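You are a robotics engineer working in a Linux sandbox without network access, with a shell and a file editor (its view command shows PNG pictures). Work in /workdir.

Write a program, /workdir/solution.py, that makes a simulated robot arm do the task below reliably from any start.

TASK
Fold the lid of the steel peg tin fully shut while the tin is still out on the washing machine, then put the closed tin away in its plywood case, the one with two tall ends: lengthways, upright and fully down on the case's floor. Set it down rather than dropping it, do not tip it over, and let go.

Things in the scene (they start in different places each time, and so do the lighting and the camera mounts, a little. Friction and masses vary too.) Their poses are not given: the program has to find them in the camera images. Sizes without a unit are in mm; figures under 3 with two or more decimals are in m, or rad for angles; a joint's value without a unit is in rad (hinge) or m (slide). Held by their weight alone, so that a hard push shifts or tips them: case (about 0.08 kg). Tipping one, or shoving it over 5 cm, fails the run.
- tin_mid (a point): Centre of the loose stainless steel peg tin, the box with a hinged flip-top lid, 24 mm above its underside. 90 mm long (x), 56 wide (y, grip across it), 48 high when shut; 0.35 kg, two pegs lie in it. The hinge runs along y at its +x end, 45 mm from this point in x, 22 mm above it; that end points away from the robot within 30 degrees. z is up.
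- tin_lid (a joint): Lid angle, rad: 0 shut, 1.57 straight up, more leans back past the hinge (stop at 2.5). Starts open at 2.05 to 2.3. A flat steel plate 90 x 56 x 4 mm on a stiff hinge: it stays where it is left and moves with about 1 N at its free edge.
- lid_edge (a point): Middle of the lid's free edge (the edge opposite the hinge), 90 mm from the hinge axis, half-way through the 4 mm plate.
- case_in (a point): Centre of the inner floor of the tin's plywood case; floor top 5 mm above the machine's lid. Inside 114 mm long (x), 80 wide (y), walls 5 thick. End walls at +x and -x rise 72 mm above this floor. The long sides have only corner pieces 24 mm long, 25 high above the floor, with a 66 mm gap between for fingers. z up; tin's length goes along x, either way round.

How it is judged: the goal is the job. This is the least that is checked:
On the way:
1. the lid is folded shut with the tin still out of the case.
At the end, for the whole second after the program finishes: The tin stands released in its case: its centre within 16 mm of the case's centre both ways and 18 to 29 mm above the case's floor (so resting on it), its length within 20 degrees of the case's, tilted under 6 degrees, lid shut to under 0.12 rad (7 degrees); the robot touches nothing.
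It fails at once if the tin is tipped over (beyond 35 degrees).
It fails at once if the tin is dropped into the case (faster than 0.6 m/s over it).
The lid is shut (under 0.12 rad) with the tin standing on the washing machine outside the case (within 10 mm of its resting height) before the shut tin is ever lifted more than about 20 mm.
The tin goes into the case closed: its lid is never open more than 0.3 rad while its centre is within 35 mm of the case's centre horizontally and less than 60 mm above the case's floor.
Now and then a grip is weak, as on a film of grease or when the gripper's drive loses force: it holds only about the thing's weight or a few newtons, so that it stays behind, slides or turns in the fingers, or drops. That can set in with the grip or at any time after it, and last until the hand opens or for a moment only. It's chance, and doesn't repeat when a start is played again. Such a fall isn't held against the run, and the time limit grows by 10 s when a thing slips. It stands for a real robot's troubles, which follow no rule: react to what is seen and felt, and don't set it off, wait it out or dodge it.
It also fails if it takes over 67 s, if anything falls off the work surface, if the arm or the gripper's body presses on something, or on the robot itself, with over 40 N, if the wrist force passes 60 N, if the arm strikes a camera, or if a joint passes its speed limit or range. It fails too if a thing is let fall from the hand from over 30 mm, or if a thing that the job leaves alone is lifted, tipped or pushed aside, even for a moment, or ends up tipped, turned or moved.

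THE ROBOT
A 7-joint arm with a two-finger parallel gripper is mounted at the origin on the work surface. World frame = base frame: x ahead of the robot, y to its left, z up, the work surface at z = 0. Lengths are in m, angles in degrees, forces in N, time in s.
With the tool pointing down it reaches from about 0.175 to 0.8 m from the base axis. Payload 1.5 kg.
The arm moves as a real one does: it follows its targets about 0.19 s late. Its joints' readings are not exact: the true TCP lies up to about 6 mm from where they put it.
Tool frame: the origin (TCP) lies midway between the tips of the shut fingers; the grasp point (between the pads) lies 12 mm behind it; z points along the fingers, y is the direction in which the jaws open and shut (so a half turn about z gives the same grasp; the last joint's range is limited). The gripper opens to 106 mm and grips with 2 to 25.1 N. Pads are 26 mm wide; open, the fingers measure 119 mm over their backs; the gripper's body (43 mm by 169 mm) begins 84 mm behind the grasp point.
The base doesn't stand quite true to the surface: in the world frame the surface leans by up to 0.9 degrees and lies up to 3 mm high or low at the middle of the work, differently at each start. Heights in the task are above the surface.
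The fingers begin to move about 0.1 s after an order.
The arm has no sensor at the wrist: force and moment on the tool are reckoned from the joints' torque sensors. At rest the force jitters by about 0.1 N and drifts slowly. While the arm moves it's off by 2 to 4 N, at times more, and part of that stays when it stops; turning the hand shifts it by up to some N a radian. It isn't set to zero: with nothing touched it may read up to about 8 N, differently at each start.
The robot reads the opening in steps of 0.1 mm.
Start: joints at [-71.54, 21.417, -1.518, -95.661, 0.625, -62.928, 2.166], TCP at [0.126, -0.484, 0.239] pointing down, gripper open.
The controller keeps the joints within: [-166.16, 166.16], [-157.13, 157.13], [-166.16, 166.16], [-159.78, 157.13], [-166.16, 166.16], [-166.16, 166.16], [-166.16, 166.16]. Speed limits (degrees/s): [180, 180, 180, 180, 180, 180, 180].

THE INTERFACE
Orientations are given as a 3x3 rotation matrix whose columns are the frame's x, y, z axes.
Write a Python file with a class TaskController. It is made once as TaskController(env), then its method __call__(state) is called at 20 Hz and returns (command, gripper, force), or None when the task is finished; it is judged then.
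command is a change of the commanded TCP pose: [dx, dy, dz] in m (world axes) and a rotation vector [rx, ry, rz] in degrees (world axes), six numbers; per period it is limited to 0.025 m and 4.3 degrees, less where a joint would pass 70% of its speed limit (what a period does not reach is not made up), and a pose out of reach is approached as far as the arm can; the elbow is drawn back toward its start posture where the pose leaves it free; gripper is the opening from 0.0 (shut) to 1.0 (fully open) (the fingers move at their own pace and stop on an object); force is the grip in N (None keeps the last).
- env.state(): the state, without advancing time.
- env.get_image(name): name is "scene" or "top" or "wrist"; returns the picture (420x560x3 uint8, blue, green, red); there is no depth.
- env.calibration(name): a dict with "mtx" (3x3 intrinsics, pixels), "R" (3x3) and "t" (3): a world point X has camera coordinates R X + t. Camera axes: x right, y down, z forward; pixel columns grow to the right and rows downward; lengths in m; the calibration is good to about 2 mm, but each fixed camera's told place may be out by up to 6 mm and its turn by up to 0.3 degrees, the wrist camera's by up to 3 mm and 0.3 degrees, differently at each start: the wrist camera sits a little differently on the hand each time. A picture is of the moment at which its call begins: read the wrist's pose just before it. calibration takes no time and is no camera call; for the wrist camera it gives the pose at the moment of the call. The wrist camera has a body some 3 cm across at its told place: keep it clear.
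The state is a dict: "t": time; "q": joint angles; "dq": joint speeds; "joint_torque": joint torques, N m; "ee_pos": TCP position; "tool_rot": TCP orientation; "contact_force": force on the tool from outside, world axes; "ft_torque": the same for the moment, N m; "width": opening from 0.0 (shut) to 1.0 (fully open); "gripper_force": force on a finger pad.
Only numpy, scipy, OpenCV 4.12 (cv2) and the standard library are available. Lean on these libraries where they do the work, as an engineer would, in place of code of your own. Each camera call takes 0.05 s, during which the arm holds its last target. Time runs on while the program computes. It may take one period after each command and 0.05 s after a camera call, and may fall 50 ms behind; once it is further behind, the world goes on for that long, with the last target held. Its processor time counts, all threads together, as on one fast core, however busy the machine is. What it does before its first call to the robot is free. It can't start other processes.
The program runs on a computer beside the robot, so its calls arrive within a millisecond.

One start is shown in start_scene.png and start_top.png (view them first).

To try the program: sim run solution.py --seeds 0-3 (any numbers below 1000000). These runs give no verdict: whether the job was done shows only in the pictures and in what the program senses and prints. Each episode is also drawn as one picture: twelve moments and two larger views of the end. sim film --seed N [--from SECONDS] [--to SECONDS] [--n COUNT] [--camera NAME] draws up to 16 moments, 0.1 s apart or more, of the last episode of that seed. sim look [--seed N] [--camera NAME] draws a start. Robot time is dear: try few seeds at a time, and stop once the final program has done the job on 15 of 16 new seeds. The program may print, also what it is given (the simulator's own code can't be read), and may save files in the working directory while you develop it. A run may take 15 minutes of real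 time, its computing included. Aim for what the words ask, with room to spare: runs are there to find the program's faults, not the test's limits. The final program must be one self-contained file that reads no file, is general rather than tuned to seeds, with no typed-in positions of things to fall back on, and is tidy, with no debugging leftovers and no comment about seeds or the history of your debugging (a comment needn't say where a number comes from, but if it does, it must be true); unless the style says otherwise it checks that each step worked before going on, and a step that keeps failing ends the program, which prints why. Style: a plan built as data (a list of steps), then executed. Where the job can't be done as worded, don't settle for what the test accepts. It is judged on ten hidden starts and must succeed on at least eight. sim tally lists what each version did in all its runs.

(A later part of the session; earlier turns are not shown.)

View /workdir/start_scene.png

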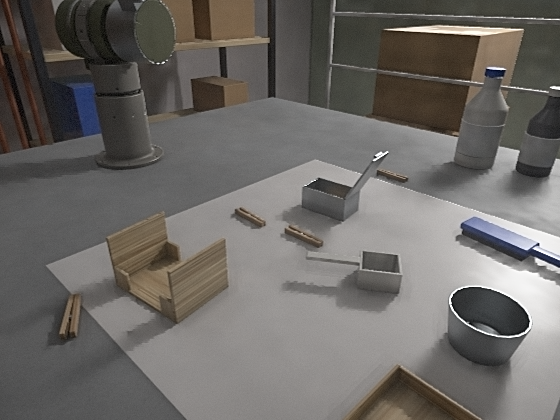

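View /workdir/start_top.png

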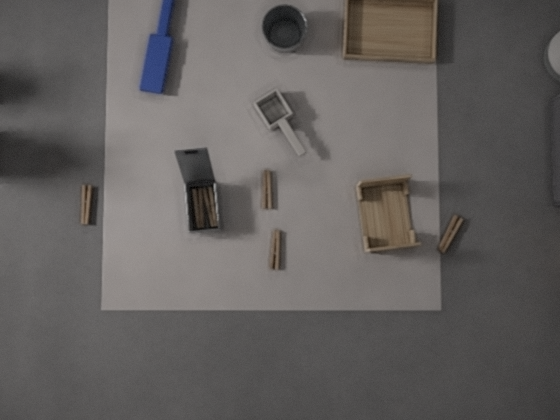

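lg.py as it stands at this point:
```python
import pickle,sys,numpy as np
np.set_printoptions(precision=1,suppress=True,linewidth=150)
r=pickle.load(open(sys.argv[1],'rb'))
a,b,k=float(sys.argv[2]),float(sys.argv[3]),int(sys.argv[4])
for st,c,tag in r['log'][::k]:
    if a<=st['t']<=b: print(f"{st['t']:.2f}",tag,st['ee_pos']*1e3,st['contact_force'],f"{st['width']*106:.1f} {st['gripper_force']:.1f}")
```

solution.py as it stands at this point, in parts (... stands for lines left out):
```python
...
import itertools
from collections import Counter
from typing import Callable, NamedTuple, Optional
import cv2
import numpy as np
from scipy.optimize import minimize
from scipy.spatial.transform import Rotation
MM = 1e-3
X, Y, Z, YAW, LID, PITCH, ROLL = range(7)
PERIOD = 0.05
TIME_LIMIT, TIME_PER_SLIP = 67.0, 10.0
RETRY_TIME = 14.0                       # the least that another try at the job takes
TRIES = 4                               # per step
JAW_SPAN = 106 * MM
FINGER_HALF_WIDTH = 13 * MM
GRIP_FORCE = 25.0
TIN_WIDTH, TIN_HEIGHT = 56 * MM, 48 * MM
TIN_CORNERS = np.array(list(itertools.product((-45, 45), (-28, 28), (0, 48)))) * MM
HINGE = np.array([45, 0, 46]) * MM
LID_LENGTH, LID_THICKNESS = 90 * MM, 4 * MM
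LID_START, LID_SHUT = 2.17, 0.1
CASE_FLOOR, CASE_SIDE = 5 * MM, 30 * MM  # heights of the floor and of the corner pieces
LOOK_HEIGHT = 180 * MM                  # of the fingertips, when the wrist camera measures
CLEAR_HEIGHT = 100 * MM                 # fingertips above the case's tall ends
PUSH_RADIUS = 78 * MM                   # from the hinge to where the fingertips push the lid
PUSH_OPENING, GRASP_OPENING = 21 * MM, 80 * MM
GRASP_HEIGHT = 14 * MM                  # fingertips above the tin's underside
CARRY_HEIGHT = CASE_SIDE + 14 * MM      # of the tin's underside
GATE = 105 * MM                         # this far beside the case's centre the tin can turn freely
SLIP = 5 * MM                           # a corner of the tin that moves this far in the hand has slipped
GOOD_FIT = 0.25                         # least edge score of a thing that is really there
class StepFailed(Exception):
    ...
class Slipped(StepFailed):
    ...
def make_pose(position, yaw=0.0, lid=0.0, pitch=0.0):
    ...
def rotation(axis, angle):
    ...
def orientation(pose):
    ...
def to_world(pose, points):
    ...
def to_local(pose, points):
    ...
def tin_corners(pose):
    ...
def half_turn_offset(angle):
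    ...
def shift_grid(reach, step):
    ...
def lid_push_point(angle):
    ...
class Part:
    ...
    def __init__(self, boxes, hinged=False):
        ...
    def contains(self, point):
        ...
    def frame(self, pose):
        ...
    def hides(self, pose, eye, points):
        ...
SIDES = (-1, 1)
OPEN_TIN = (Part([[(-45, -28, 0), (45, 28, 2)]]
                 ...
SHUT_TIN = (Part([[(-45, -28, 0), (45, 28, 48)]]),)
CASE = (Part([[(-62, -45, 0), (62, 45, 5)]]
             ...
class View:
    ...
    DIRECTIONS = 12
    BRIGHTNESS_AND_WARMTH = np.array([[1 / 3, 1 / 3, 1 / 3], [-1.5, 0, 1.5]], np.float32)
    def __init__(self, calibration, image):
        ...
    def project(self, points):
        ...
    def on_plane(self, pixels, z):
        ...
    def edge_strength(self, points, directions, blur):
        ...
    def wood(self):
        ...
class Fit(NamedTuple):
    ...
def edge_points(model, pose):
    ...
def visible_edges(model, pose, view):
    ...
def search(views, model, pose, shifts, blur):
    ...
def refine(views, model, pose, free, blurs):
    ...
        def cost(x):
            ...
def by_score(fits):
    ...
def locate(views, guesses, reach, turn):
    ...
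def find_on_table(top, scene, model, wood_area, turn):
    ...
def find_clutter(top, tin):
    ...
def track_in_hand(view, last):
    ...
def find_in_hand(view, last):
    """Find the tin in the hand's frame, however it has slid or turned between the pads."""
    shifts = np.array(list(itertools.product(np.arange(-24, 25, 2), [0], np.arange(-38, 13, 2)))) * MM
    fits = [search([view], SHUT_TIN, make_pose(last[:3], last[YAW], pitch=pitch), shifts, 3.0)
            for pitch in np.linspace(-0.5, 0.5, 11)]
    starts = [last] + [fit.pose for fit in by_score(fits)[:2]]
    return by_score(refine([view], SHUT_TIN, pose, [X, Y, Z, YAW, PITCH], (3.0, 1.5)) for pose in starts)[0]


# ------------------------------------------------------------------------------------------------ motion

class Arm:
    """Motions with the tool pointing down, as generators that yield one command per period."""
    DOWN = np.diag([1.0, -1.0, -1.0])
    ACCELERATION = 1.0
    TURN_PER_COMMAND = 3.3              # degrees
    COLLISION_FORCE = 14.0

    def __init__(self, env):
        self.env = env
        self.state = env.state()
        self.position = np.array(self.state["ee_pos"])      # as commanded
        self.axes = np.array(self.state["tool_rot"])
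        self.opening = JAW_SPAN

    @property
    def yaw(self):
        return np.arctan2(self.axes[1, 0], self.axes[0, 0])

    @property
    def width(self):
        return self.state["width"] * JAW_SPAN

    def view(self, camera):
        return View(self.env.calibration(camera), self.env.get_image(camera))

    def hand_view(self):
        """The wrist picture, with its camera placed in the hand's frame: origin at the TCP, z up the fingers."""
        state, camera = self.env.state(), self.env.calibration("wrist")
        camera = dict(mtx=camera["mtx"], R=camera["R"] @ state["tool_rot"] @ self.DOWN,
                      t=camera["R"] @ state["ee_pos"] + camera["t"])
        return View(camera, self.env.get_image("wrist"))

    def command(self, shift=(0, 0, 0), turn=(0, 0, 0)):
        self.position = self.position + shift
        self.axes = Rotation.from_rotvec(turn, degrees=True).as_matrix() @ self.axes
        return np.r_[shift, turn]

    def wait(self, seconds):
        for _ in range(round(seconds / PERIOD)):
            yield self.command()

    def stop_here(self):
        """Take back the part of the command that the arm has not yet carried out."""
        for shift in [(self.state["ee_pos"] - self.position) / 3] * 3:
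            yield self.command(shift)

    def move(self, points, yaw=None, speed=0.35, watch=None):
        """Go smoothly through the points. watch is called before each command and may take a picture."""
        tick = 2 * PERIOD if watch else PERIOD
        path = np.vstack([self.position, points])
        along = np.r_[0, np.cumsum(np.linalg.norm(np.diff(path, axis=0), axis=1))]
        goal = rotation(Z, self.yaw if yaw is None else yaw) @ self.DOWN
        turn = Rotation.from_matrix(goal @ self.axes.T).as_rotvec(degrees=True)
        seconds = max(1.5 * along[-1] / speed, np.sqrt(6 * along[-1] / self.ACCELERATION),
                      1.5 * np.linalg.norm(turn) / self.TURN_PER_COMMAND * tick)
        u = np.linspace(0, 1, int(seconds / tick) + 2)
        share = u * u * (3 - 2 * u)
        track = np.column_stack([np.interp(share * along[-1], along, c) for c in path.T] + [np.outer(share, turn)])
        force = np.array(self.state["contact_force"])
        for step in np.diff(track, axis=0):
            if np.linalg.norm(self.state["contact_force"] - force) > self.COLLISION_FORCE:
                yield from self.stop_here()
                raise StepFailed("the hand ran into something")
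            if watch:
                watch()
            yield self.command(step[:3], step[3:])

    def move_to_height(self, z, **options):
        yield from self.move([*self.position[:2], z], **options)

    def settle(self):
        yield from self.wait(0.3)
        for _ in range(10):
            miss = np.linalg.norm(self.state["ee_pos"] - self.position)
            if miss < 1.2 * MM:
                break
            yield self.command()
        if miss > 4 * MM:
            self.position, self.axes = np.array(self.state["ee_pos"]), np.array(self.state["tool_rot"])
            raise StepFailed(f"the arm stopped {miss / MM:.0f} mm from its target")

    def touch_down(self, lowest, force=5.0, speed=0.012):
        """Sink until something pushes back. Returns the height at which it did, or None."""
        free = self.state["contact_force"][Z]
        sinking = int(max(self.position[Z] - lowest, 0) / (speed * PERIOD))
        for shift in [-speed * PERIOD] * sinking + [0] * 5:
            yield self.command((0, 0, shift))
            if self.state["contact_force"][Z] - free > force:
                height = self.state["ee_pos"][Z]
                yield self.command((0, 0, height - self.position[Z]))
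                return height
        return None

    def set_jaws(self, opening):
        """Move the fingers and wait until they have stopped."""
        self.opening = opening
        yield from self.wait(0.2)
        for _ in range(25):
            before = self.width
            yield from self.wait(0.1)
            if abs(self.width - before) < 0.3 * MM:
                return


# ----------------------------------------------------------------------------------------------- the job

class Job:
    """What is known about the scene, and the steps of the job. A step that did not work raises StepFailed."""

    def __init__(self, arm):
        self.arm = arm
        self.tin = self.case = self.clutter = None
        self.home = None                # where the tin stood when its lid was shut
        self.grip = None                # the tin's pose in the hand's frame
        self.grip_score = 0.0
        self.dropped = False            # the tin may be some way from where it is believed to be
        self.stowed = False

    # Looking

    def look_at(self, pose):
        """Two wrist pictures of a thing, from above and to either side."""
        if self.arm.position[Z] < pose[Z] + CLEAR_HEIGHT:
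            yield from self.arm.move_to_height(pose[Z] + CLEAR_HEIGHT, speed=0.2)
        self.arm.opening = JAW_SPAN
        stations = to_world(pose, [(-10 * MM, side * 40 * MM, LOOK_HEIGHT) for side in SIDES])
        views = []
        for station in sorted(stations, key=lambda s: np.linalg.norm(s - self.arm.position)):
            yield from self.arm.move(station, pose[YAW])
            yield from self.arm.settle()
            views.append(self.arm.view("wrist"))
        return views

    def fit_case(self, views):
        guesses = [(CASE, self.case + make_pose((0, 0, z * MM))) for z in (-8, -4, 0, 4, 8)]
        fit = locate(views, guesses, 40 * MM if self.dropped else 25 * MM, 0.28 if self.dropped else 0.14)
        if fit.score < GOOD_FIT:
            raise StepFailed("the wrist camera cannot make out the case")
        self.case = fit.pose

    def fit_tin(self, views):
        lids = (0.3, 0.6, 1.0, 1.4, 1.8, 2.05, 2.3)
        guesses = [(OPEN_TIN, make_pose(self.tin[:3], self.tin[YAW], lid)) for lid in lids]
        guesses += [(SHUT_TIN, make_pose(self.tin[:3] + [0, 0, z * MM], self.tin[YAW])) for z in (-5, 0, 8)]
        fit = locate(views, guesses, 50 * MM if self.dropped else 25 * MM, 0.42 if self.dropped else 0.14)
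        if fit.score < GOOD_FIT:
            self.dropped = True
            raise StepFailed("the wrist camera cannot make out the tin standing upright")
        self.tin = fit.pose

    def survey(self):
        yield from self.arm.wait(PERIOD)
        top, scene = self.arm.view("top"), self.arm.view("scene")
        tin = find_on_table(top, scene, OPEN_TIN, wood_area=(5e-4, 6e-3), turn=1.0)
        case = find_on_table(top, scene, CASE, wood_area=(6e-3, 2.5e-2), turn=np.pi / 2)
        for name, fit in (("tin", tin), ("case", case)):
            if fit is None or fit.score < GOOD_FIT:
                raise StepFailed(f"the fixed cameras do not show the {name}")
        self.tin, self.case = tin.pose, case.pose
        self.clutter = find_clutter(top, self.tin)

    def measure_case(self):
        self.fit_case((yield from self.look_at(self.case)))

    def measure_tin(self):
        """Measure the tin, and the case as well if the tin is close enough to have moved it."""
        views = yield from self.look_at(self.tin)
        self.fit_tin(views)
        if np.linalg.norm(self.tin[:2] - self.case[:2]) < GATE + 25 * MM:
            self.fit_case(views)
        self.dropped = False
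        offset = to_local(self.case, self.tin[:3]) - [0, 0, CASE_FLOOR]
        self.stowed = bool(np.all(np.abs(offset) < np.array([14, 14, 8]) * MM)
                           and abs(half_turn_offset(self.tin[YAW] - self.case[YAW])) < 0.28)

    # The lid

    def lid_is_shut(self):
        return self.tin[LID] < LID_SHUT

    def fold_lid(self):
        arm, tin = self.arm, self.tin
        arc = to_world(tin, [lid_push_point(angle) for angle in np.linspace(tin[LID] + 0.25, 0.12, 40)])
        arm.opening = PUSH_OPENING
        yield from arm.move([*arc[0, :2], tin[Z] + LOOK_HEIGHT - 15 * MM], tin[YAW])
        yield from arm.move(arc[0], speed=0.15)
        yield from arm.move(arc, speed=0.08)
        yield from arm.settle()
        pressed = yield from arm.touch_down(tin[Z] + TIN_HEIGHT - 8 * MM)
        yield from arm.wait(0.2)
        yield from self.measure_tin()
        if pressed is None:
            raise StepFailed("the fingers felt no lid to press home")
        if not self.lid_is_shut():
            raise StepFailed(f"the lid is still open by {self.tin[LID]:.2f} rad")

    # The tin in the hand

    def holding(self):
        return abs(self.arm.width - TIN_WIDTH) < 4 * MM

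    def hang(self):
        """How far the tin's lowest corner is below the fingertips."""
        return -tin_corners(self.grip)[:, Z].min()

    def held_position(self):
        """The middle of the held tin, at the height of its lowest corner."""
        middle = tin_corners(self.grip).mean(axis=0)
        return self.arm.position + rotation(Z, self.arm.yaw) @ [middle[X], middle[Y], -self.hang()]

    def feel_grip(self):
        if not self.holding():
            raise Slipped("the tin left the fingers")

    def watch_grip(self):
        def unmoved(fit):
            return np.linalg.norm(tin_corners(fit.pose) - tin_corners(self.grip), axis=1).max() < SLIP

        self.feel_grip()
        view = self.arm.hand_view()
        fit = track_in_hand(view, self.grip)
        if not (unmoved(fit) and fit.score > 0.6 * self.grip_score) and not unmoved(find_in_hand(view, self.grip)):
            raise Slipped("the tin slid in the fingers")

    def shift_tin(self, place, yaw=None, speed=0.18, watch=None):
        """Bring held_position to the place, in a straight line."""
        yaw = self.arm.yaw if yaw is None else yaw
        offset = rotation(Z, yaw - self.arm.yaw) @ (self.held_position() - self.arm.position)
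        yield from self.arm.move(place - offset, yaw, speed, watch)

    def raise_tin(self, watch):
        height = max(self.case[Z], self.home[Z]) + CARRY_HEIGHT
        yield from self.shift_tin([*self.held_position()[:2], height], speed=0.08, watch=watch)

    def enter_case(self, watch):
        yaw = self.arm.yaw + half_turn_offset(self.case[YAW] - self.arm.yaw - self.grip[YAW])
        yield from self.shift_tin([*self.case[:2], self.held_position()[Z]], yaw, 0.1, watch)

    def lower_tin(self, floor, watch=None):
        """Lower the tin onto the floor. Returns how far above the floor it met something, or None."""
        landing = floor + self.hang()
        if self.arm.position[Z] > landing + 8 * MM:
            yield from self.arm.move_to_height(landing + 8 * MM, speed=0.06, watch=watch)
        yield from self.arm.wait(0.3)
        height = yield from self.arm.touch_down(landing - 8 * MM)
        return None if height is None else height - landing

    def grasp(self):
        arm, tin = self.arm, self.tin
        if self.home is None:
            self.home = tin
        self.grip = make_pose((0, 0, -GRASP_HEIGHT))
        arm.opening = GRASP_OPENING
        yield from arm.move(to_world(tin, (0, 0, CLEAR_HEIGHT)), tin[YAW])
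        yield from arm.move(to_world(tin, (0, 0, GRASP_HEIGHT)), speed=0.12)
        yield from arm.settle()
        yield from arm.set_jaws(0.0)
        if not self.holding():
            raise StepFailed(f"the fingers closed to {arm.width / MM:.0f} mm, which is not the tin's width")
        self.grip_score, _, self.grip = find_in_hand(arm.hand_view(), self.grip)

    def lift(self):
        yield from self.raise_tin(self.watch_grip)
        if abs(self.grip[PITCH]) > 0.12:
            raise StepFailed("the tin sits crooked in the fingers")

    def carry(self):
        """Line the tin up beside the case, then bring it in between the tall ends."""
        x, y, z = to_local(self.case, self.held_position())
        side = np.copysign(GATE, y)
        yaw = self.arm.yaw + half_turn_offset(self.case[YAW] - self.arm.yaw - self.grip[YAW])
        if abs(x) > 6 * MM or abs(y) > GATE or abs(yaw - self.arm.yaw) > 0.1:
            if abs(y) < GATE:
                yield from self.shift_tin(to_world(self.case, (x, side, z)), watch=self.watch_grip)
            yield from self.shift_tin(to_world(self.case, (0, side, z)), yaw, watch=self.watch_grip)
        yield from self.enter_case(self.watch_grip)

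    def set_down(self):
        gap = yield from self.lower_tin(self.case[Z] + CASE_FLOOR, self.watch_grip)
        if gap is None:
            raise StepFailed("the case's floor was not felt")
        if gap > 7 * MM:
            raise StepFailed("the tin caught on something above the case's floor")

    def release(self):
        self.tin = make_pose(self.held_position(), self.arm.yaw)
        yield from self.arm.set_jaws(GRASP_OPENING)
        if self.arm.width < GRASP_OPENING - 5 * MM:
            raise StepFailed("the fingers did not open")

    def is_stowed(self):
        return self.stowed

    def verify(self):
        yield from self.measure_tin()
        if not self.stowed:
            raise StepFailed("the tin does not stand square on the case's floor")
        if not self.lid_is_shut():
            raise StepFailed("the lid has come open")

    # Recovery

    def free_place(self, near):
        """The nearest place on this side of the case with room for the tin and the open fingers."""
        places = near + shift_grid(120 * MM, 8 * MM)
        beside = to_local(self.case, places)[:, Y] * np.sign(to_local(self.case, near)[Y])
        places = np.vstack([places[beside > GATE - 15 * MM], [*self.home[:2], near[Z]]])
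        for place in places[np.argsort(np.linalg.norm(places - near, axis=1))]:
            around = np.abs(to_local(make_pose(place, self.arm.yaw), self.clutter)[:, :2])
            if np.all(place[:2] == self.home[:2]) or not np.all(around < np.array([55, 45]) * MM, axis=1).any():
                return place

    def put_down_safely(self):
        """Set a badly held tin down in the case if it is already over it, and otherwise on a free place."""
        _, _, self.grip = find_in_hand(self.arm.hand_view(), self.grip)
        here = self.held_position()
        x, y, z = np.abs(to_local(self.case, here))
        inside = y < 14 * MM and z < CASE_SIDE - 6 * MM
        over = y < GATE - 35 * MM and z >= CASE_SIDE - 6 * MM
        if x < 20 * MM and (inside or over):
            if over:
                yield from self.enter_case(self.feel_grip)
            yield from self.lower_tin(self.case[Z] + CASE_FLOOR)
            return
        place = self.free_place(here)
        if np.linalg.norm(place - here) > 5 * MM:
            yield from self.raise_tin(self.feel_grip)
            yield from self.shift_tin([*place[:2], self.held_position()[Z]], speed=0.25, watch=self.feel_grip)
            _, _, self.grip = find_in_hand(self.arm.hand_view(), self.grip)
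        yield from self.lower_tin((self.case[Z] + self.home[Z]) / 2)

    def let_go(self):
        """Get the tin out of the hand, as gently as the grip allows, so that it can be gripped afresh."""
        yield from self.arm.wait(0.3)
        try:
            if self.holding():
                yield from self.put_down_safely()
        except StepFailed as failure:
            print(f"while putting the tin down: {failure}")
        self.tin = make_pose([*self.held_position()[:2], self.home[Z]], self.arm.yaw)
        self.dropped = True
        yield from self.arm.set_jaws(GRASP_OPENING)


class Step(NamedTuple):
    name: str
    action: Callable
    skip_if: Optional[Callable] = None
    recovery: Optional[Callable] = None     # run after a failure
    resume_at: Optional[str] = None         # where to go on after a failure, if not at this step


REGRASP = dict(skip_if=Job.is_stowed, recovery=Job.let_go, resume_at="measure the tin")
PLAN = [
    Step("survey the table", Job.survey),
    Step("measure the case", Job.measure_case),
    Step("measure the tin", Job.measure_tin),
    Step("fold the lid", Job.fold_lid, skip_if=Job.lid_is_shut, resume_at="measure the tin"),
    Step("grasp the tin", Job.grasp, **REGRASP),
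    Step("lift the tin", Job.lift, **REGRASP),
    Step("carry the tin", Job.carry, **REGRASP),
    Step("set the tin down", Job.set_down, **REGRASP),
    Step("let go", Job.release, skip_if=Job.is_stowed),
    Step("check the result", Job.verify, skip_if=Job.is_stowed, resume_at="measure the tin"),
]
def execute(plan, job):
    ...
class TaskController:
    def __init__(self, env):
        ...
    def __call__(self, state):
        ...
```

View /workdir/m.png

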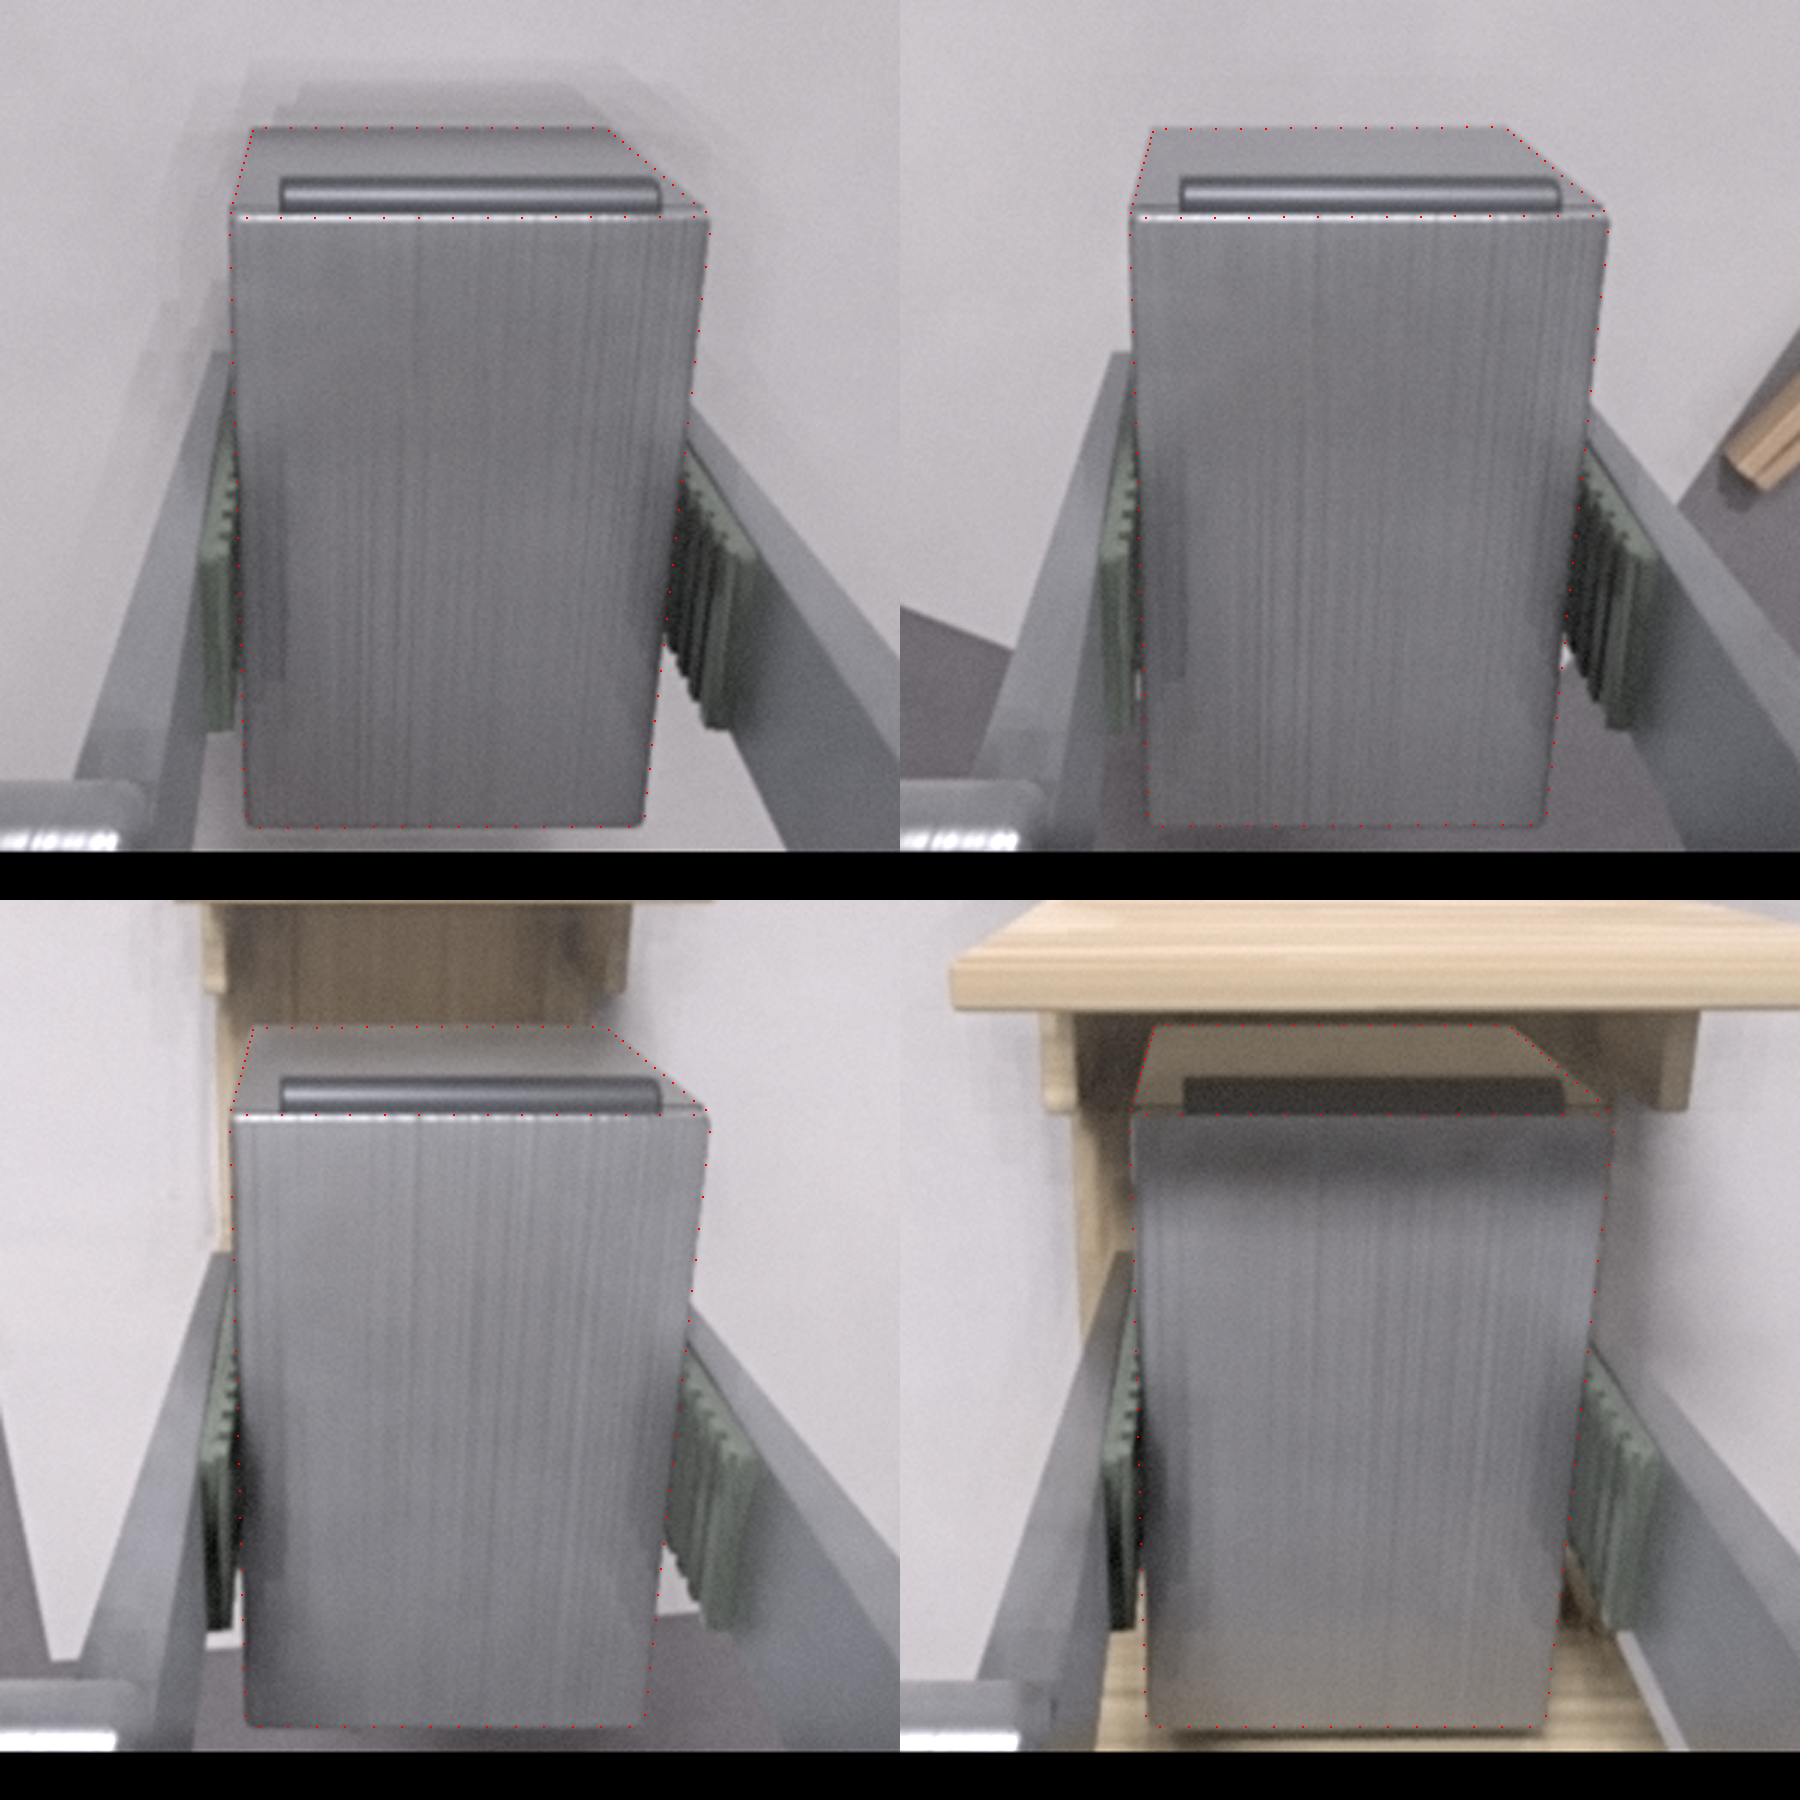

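```bash
cd /workdir; python3 - <<'E'
s=open('solution.py').read()
s=s.replace("        lids = (0.3, 0.6, 1.0, 1.4, 1.8, 2.05, 2.3)\n","        lids = [lid for lid in (0.3, 0.6, 1.0, 1.4, 1.8, 2.05, 2.3) if lid < self.tin[LID] + 1.1]\n")
open('solution.py','w').write(s)
E
cat >> wrap.py <<'E'
_TAG=['']
def _wrapstep(st):
    def act(job):
        _TAG[0]=st.name; t=job.arm.state['t']
        yield from st.action(job)
        if st.name in('grasp the tin',): print(f'  grip {job.grip_score:.2f}',job.grip[[0,1,2,3,5]])
    return st._replace(action=act)
PLAN[:]=[_wrapstep(s) for s in PLAN]
TaskController.tag=property(lambda s:_TAG[0])
_loc=locate
def locate(*a):
    f=_loc(*a); print(f"  {_TAG[0]}: {'case' if f.model is CASE else 'shut' if f.model is SHUT_TIN else 'open'} {f.score:.2f}",f.pose[:5]); return f
_fih=find_in_hand
def find_in_hand(*a):
    f=_fih(*a)
    if _TAG[0]!='grasp the tin': print(f"  inhand {f.score:.2f}",f.pose[[0,1,2,3,5]])
    return f
_td=Arm.touch_down
def _td2(s,lowest,**k):
    h=yield from _td(s,lowest,**k); print(f"  t={s.state['t']:.1f} touch",None if h is None else round((h-lowest)*1e3-8,1)); return h
Arm.touch_down=_td2
E
cat solution.py wrap.py > dev.py; time sim run dev.py --seeds 2-5
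```

```text
seed 2: ran (45.67 s, 4.32 s of it while the program computed)
  peaks (forces smoothed over 0.04 s; joint_speed as a share of its limit): {'wrist_N': 12.14, 'joint_speed': 0.18}
  printed:
    4.2 s, measure the case: the arm stopped 5 mm from its target
      measure the case: case 0.53 [ 0.5105 -0.1527 -0.0013 -0.4372  2.17  ]
      measure the tin: open 0.58 [ 0.474   0.1437  0.0015 -0.3965  2.1915]
      t=15.8 touch 1.5
      fold the lid: open 0.55 [ 0.4718  0.1458 -0.0078 -0.413   0.0668]
      grip 0.40 [-0.0119 -0.0009 -0.01    0.0023  0.1771]
    22.9 s, lift the tin: the tin sits crooked in the fingers
      inhand 0.41 [-0.0118 -0.0008 -0.0099  0.0054  0.1776]
      inhand 0.40 [-0.0118 -0.0009 -0.0099  0.0019  0.1758]
      t=26.5 touch None
      measure the tin: open 0.57 [ 0.4798  0.1417 -0.003  -0.4231  0.0191]
      grip 0.48 [-0.0031 -0.0012 -0.0121 -0.0011  0.0262]
      t=40.4 touch -3.5
      check the result: shut 0.69 [ 0.5128 -0.1533  0.0028 -0.4366  0.    ]
      check the result: case 0.58 [ 0.5104 -0.1531 -0.0016 -0.4401  2.17  ]
    The shut tin stands in its case.
    saved data/r_221981092.pkl
seed 3: ran (34.2 s, 2.85 s of it while the program computed)
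  peaks (forces smoothed over 0.04 s; joint_speed as a share of its limit): {'wrist_N': 12.23, 'joint_speed': 0.35}
  printed:
    5.0 s, measure the case: the arm stopped 4 mm from its target
      measure the case: case 0.53 [ 0.4613  0.1417 -0.0007 -0.3268  2.17  ]
      measure the tin: open 0.61 [ 0.4711 -0.1773 -0.0041  0.0856  2.0702]
      t=16.4 touch 2.2
      fold the lid: shut 0.59 [ 0.4711 -0.1769 -0.0041  0.086   0.    ]
      grip 0.50 [ 0.0004 -0.0001 -0.0125  0.005  -0.0135]
      t=28.9 touch -1.0
      check the result: shut 0.70 [ 0.4624  0.1419  0.0037 -0.3306  0.    ]
      check the result: case 0.59 [ 0.461   0.1415 -0.0009 -0.3308  2.17  ]
    The shut tin stands in its case.
    saved data/r_221957862.pkl
seed 4: ran (33.8 s, 2.9 s of it while the program computed)
  peaks (forces smoothed over 0.04 s; joint_speed as a share of its limit): {'wrist_N': 10.62, 'joint_speed': 0.21}
  printed:
    4.2 s, measure the case: the arm stopped 7 mm from its target
      measure the case: case 0.58 [ 0.5146 -0.181   0.0029 -0.3122  2.17  ]
      measure the tin: open 0.60 [ 0.5298  0.1635 -0.0019 -0.409   2.2122]
      t=15.6 touch 6.5
      fold the lid: open 0.61 [ 0.5269  0.1637 -0.0062 -0.4037  0.0345]
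      grip 0.40 [-0.0018 -0.0004 -0.0086 -0.0066  0.0323]
      t=28.6 touch -3.8
      check the result: shut 0.68 [ 0.5169 -0.1807  0.0047 -0.3077  0.    ]
      check the result: case 0.57 [ 0.514  -0.1811  0.0023 -0.3159  2.17  ]
    The shut tin stands in its case.
    saved data/r_221958821.pkl
seed 5: ran (54.35 s, 5.0 s of it while the program computed)
  peaks (forces smoothed over 0.04 s; joint_speed as a share of its limit): {'wrist_N': 12.69, 'joint_speed': 0.31}
  printed:
    5.2 s, measure the case: the arm stopped 4 mm from its target
      measure the case: case 0.58 [ 0.5211  0.1852  0.0016 -0.4445  2.17  ]
      measure the tin: open 0.66 [ 0.4711 -0.1828 -0.0061 -0.2171  2.3023]
      t=17.2 touch 5.2
      fold the lid: open 0.60 [ 0.4637 -0.1799 -0.0079 -0.2169  0.0315]
      grip 0.56 [-0.0127 -0.0012 -0.0196 -0.0017  0.2698]
    24.5 s, lift the tin: the tin sits crooked in the fingers
      inhand 0.53 [-0.0126 -0.0013 -0.0194 -0.0014  0.2715]
      inhand 0.53 [-0.0125 -0.0014 -0.0193 -0.0042  0.2709]
      t=28.0 touch None
      measure the tin: open 0.59 [ 0.4696 -0.1865 -0.0063 -0.2248  0.0565]
      grip 0.54 [-0.0151 -0.0015 -0.0237  0.0101  0.1624]
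    36.5 s, lift the tin: the tin sits crooked in the fingers
      inhand 0.50 [-0.0169 -0.0013 -0.0227 -0.0011  0.3142]
      inhand 0.53 [-0.015  -0.0011 -0.0218 -0.0001  0.2792]
      t=40.1 touch None
      measure the tin: open 0.58 [ 0.4725 -0.1872 -0.0063 -0.2427  0.0628]
      grip 0.55 [-0.0259 -0.001  -0.0303  0.0027  0.3194]
    49.0 s, lift the tin: the tin sits crooked in the fingers
      inhand 0.51 [-0.0259 -0.0009 -0.0309  0.0004  0.3163]
      inhand 0.52 [-0.0261 -0.0009 -0.0308  0.0047  0.319 ]
      t=52.5 touch None
    Giving up, with no tries or time left to lift the tin: the tin sits crooked in the fingers
    saved data/r_221971781.pkl
seed 2 drawn, picture: /workdir/pics/film_17_2.png
seed 3 drawn, picture: /workdir/pics/film_17_3.png
seed 4 drawn, picture: /workdir/pics/film_17_4.png
seed 5 drawn, picture: /workdir/pics/film_17_5.png
4 run

real	1m0.055s
user	0m0.025s
sys	0m0.004s
```

```bash
cd /workdir; cat > t6.py <<'E'
import solution as V,dbg,pickle,numpy as np,cv2
ims=[]
for f in ('221981092','221958821','221971781'):
    r=pickle.load(open(f'data/r_{f}.pkl','rb'))
    W=[(im,tag) for n,c,im,st,tag in r['views'] if n=='wrist']
    a=[im for im,t in W if t=='fold the lid'];b=[im for im,t in W if t=='grasp the tin'];c=[im for im,t in W if t=='lift the tin']
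    ims+=[cv2.resize(a[0][100:270,190:360],(420,420)),cv2.resize(a[1][100:270,220:390],(420,420))]+[cv2.resize(x[140:420,190:470],(420,420)) for x in (b[0],c[-1])]
cv2.imwrite('m.png',dbg.grid(ims,4))
E
python3 t6.py; python3 lg.py data/r_221958821.pkl 0 6 4;python3 lg.py data/r_221971781.pkl 12 18 3
```

View /workdir/m.png

View /workdir/pics/film_17_5.png

```text
0.00 survey the table [ 125.8 -480.   232.7] [-3.7 -0.8 -0.8] 106.0 0.0
1.58 measure the case [ 125.8 -480.   232.6] [-2.9 -0.6 -0.8] 106.0 0.0
1.78 measure the case [ 134.4 -476.   234.8] [-3.2 -1.2 -0.8] 106.0 0.0
1.98 measure the case [ 160.9 -457.7  232.9] [-2.4 -0.6 -1.1] 106.0 0.0
2.18 measure the case [ 200.5 -428.7  227.5] [-2.9 -0.5  0.1] 106.0 0.0
2.38 measure the case [ 249.3 -392.6  220.6] [-2.5 -1.6 -0. ] 106.0 0.0
2.58 measure the case [ 302.7 -352.7  213.2] [-1.7 -0.7 -0.6] 106.0 0.0
2.78 measure the case [ 355.5 -311.9  205.1] [-1.5 -1.7 -0.4] 106.0 0.0
2.98 measure the case [ 404.4 -274.6  197.5] [-0.6 -2.4 -0.9] 106.0 0.0
3.18 measure the case [ 445.  -244.1  191.2] [ 0.2 -1.8 -0.7] 106.0 0.0
3.38 measure the case [ 471.8 -224.3  187.2] [ 1.3 -1.3 -0.4] 106.0 0.0
3.58 measure the case [ 481.7 -217.8  185.9] [ 1.2 -1.8 -0.4] 106.0 0.0
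3.78 measure the case [ 482.7 -217.6  185.9] [ 1.1 -1.4 -0.6] 106.0 0.0
3.98 measure the case [ 483.  -217.3  185.9] [ 0.9 -1.3 -0.4] 106.0 0.0
4.18 measure the case [ 483.2 -217.2  185.9] [ 0.7 -1.5 -0.3] 106.0 0.0
4.38 measure the case [ 483.2 -216.7  185.2] [ 0.7 -1.7 -0.4] 106.0 0.0
4.58 measure the case [ 483.1 -213.6  180.7] [ 0.6 -1.3 -0.6] 106.0 0.0
4.83 measure the case [ 483.1 -213.3  180.1] [ 0.8 -1.5 -0.4] 106.0 0.0
5.03 measure the case [ 484.  -209.8  180. ] [ 0.4 -1.7 -0.9] 106.0 0.0
5.23 measure the case [ 492.9 -187.4  180.1] [ 0.7 -2.9 -0.9] 106.0 0.0
5.43 measure the case [ 502.6 -156.9  179.9] [ 0.  -0.4 -0.4] 106.0 0.0
5.63 measure the case [ 507.3 -139.6  180. ] [ 0.3 -1.2 -1.3] 106.0 0.0
12.04 fold the lid [ 602.7 -211.7  138.8] [-1.3 -4.7 -0.7] 21.0 0.0
12.19 fold the lid [ 602.4 -211.1  118.2] [-0.9 -4.3 -0.3] 21.0 0.0
12.34 fold the lid [ 601.9 -211.4   98. ] [-2.4 -5.2 -0.6] 21.0 0.0
12.49 fold the lid [ 601.7 -211.3   83. ] [-1.1 -4.6 -0.8] 21.0 0.0
12.64 fold the lid [ 601.8 -211.5   77.8] [-1.8 -5.3  0.2] 21.0 0.0
12.79 fold the lid [ 601.2 -211.5   77.3] [-2.  -5.1  0.4] 21.0 0.0
12.94 fold the lid [ 599.7 -211.4   79.4] [-1.4 -5.1 -0.1] 21.0 0.0
13.09 fold the lid [ 597.1 -210.9   83.2] [-1.4 -5.  -0.8] 21.0 0.0
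13.24 fold the lid [ 593.5 -209.8   87.8] [-1.1 -5.6 -1.1] 21.0 0.0
13.39 fold the lid [ 588.6 -208.8   92.9] [-0.9 -6.1 -1.5] 21.0 0.0
13.54 fold the lid [ 582.8 -207.4   98.3] [-0.6 -5.6 -2.5] 21.0 0.3
13.69 fold the lid [ 575.5 -205.8  103.7] [-0.6 -6.  -1.4] 21.0 0.3
13.84 fold the lid [ 567.  -204.   108.6] [ 0.7 -5.4 -1.4] 21.0 0.3
13.99 fold the lid [ 557.4 -201.9  112.8] [ 0.  -5.6  0.7] 21.0 0.4
14.14 fold the lid [ 547.1 -199.6  116. ] [-0.4 -5.4  0.4] 21.0 0.4
14.29 fold the lid [ 535.9 -197.1  117.7] [ 0.2 -5.2 -0.5] 21.0 0.4
14.44 fold the lid [ 524.2 -194.5  117.7] [-0.8 -5.1 -0.8] 21.0 0.3
14.59 fold the lid [ 512.9 -192.   116.2] [-1.  -4.4 -0.4] 21.0 0.3
14.74 fold the lid [ 501.7 -189.5  112.9] [-1.  -5.2  0.3] 21.0 0.3
14.89 fold the lid [ 491.3 -187.2  108.1] [-1.1 -4.7  1.7] 21.0 0.3
15.04 fold the lid [ 482.1 -185.2  101.9] [-1.7 -4.8  1.6] 21.0 0.3
15.19 fold the lid [ 474.2 -183.4   95.1] [-2.4 -4.4  0.6] 21.0 0.2
15.34 fold the lid [ 468.1 -182.    88.2] [-1.1 -4.4 -0.1] 21.0 0.2
15.49 fold the lid [ 462.8 -180.9   80.1] [-1.7 -4.4  0.1] 21.0 0.2
15.64 fold the lid [ 459.  -180.    72.6] [-1.2 -4.5 -0. ] 21.0 0.2
15.79 fold the lid [ 456.5 -179.4   65.9] [-1.  -4.2  0. ] 21.0 0.2
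15.94 fold the lid [ 454.7 -179.2   60.3] [-1.7 -4.3  0. ] 21.0 0.2
16.09 fold the lid [ 453.5 -179.    55.9] [-1.5 -4.5  0.3] 21.0 0.2
16.24 fold the lid [ 452.8 -178.9   52.9] [-0.8 -5.2 -0.6] 21.0 0.2
16.39 fold the lid [ 452.5 -178.8   51.6] [-0.9 -5.2 -0.5] 21.0 0.2
16.54 fold the lid [ 452.5 -178.7   51.4] [-0.6 -5.5 -0.3] 21.0 0.2
16.69 fold the lid [ 452.3 -178.7   51.1] [-0.8 -4.9 -0.3] 21.0 0.2
16.84 fold the lid [ 452.3 -178.7   49.7] [-1.7 -5.4  0.7] 21.0 0.2
16.99 fold the lid [ 452.2 -178.6   47.9] [-1.6 -5.4  0.5] 21.0 0.2
17.14 fold the lid [ 452.2 -178.6   47. ] [-3.4 -4.6  8.2] 21.0 3.9
17.29 fold the lid [ 452.2 -178.6   46.9] [-3.9 -3.5 12.1] 21.1 6.1
17.44 fold the lid [ 452.2 -178.6   47. ] [-3.2 -4.2  9. ] 21.1 4.4
17.59 fold the lid [ 451.7 -178.4   47.4] [-1.6 -5.5 -0.8] 21.0 0.0
17.74 fold the lid [ 451.  -178.1   57.7] [-1.4 -5.5 -1.6] 21.0 0.0
17.89 fold the lid [ 452.2 -178.4   75.6] [-0.8 -5.4 -1.8] 21.0 0.0
```

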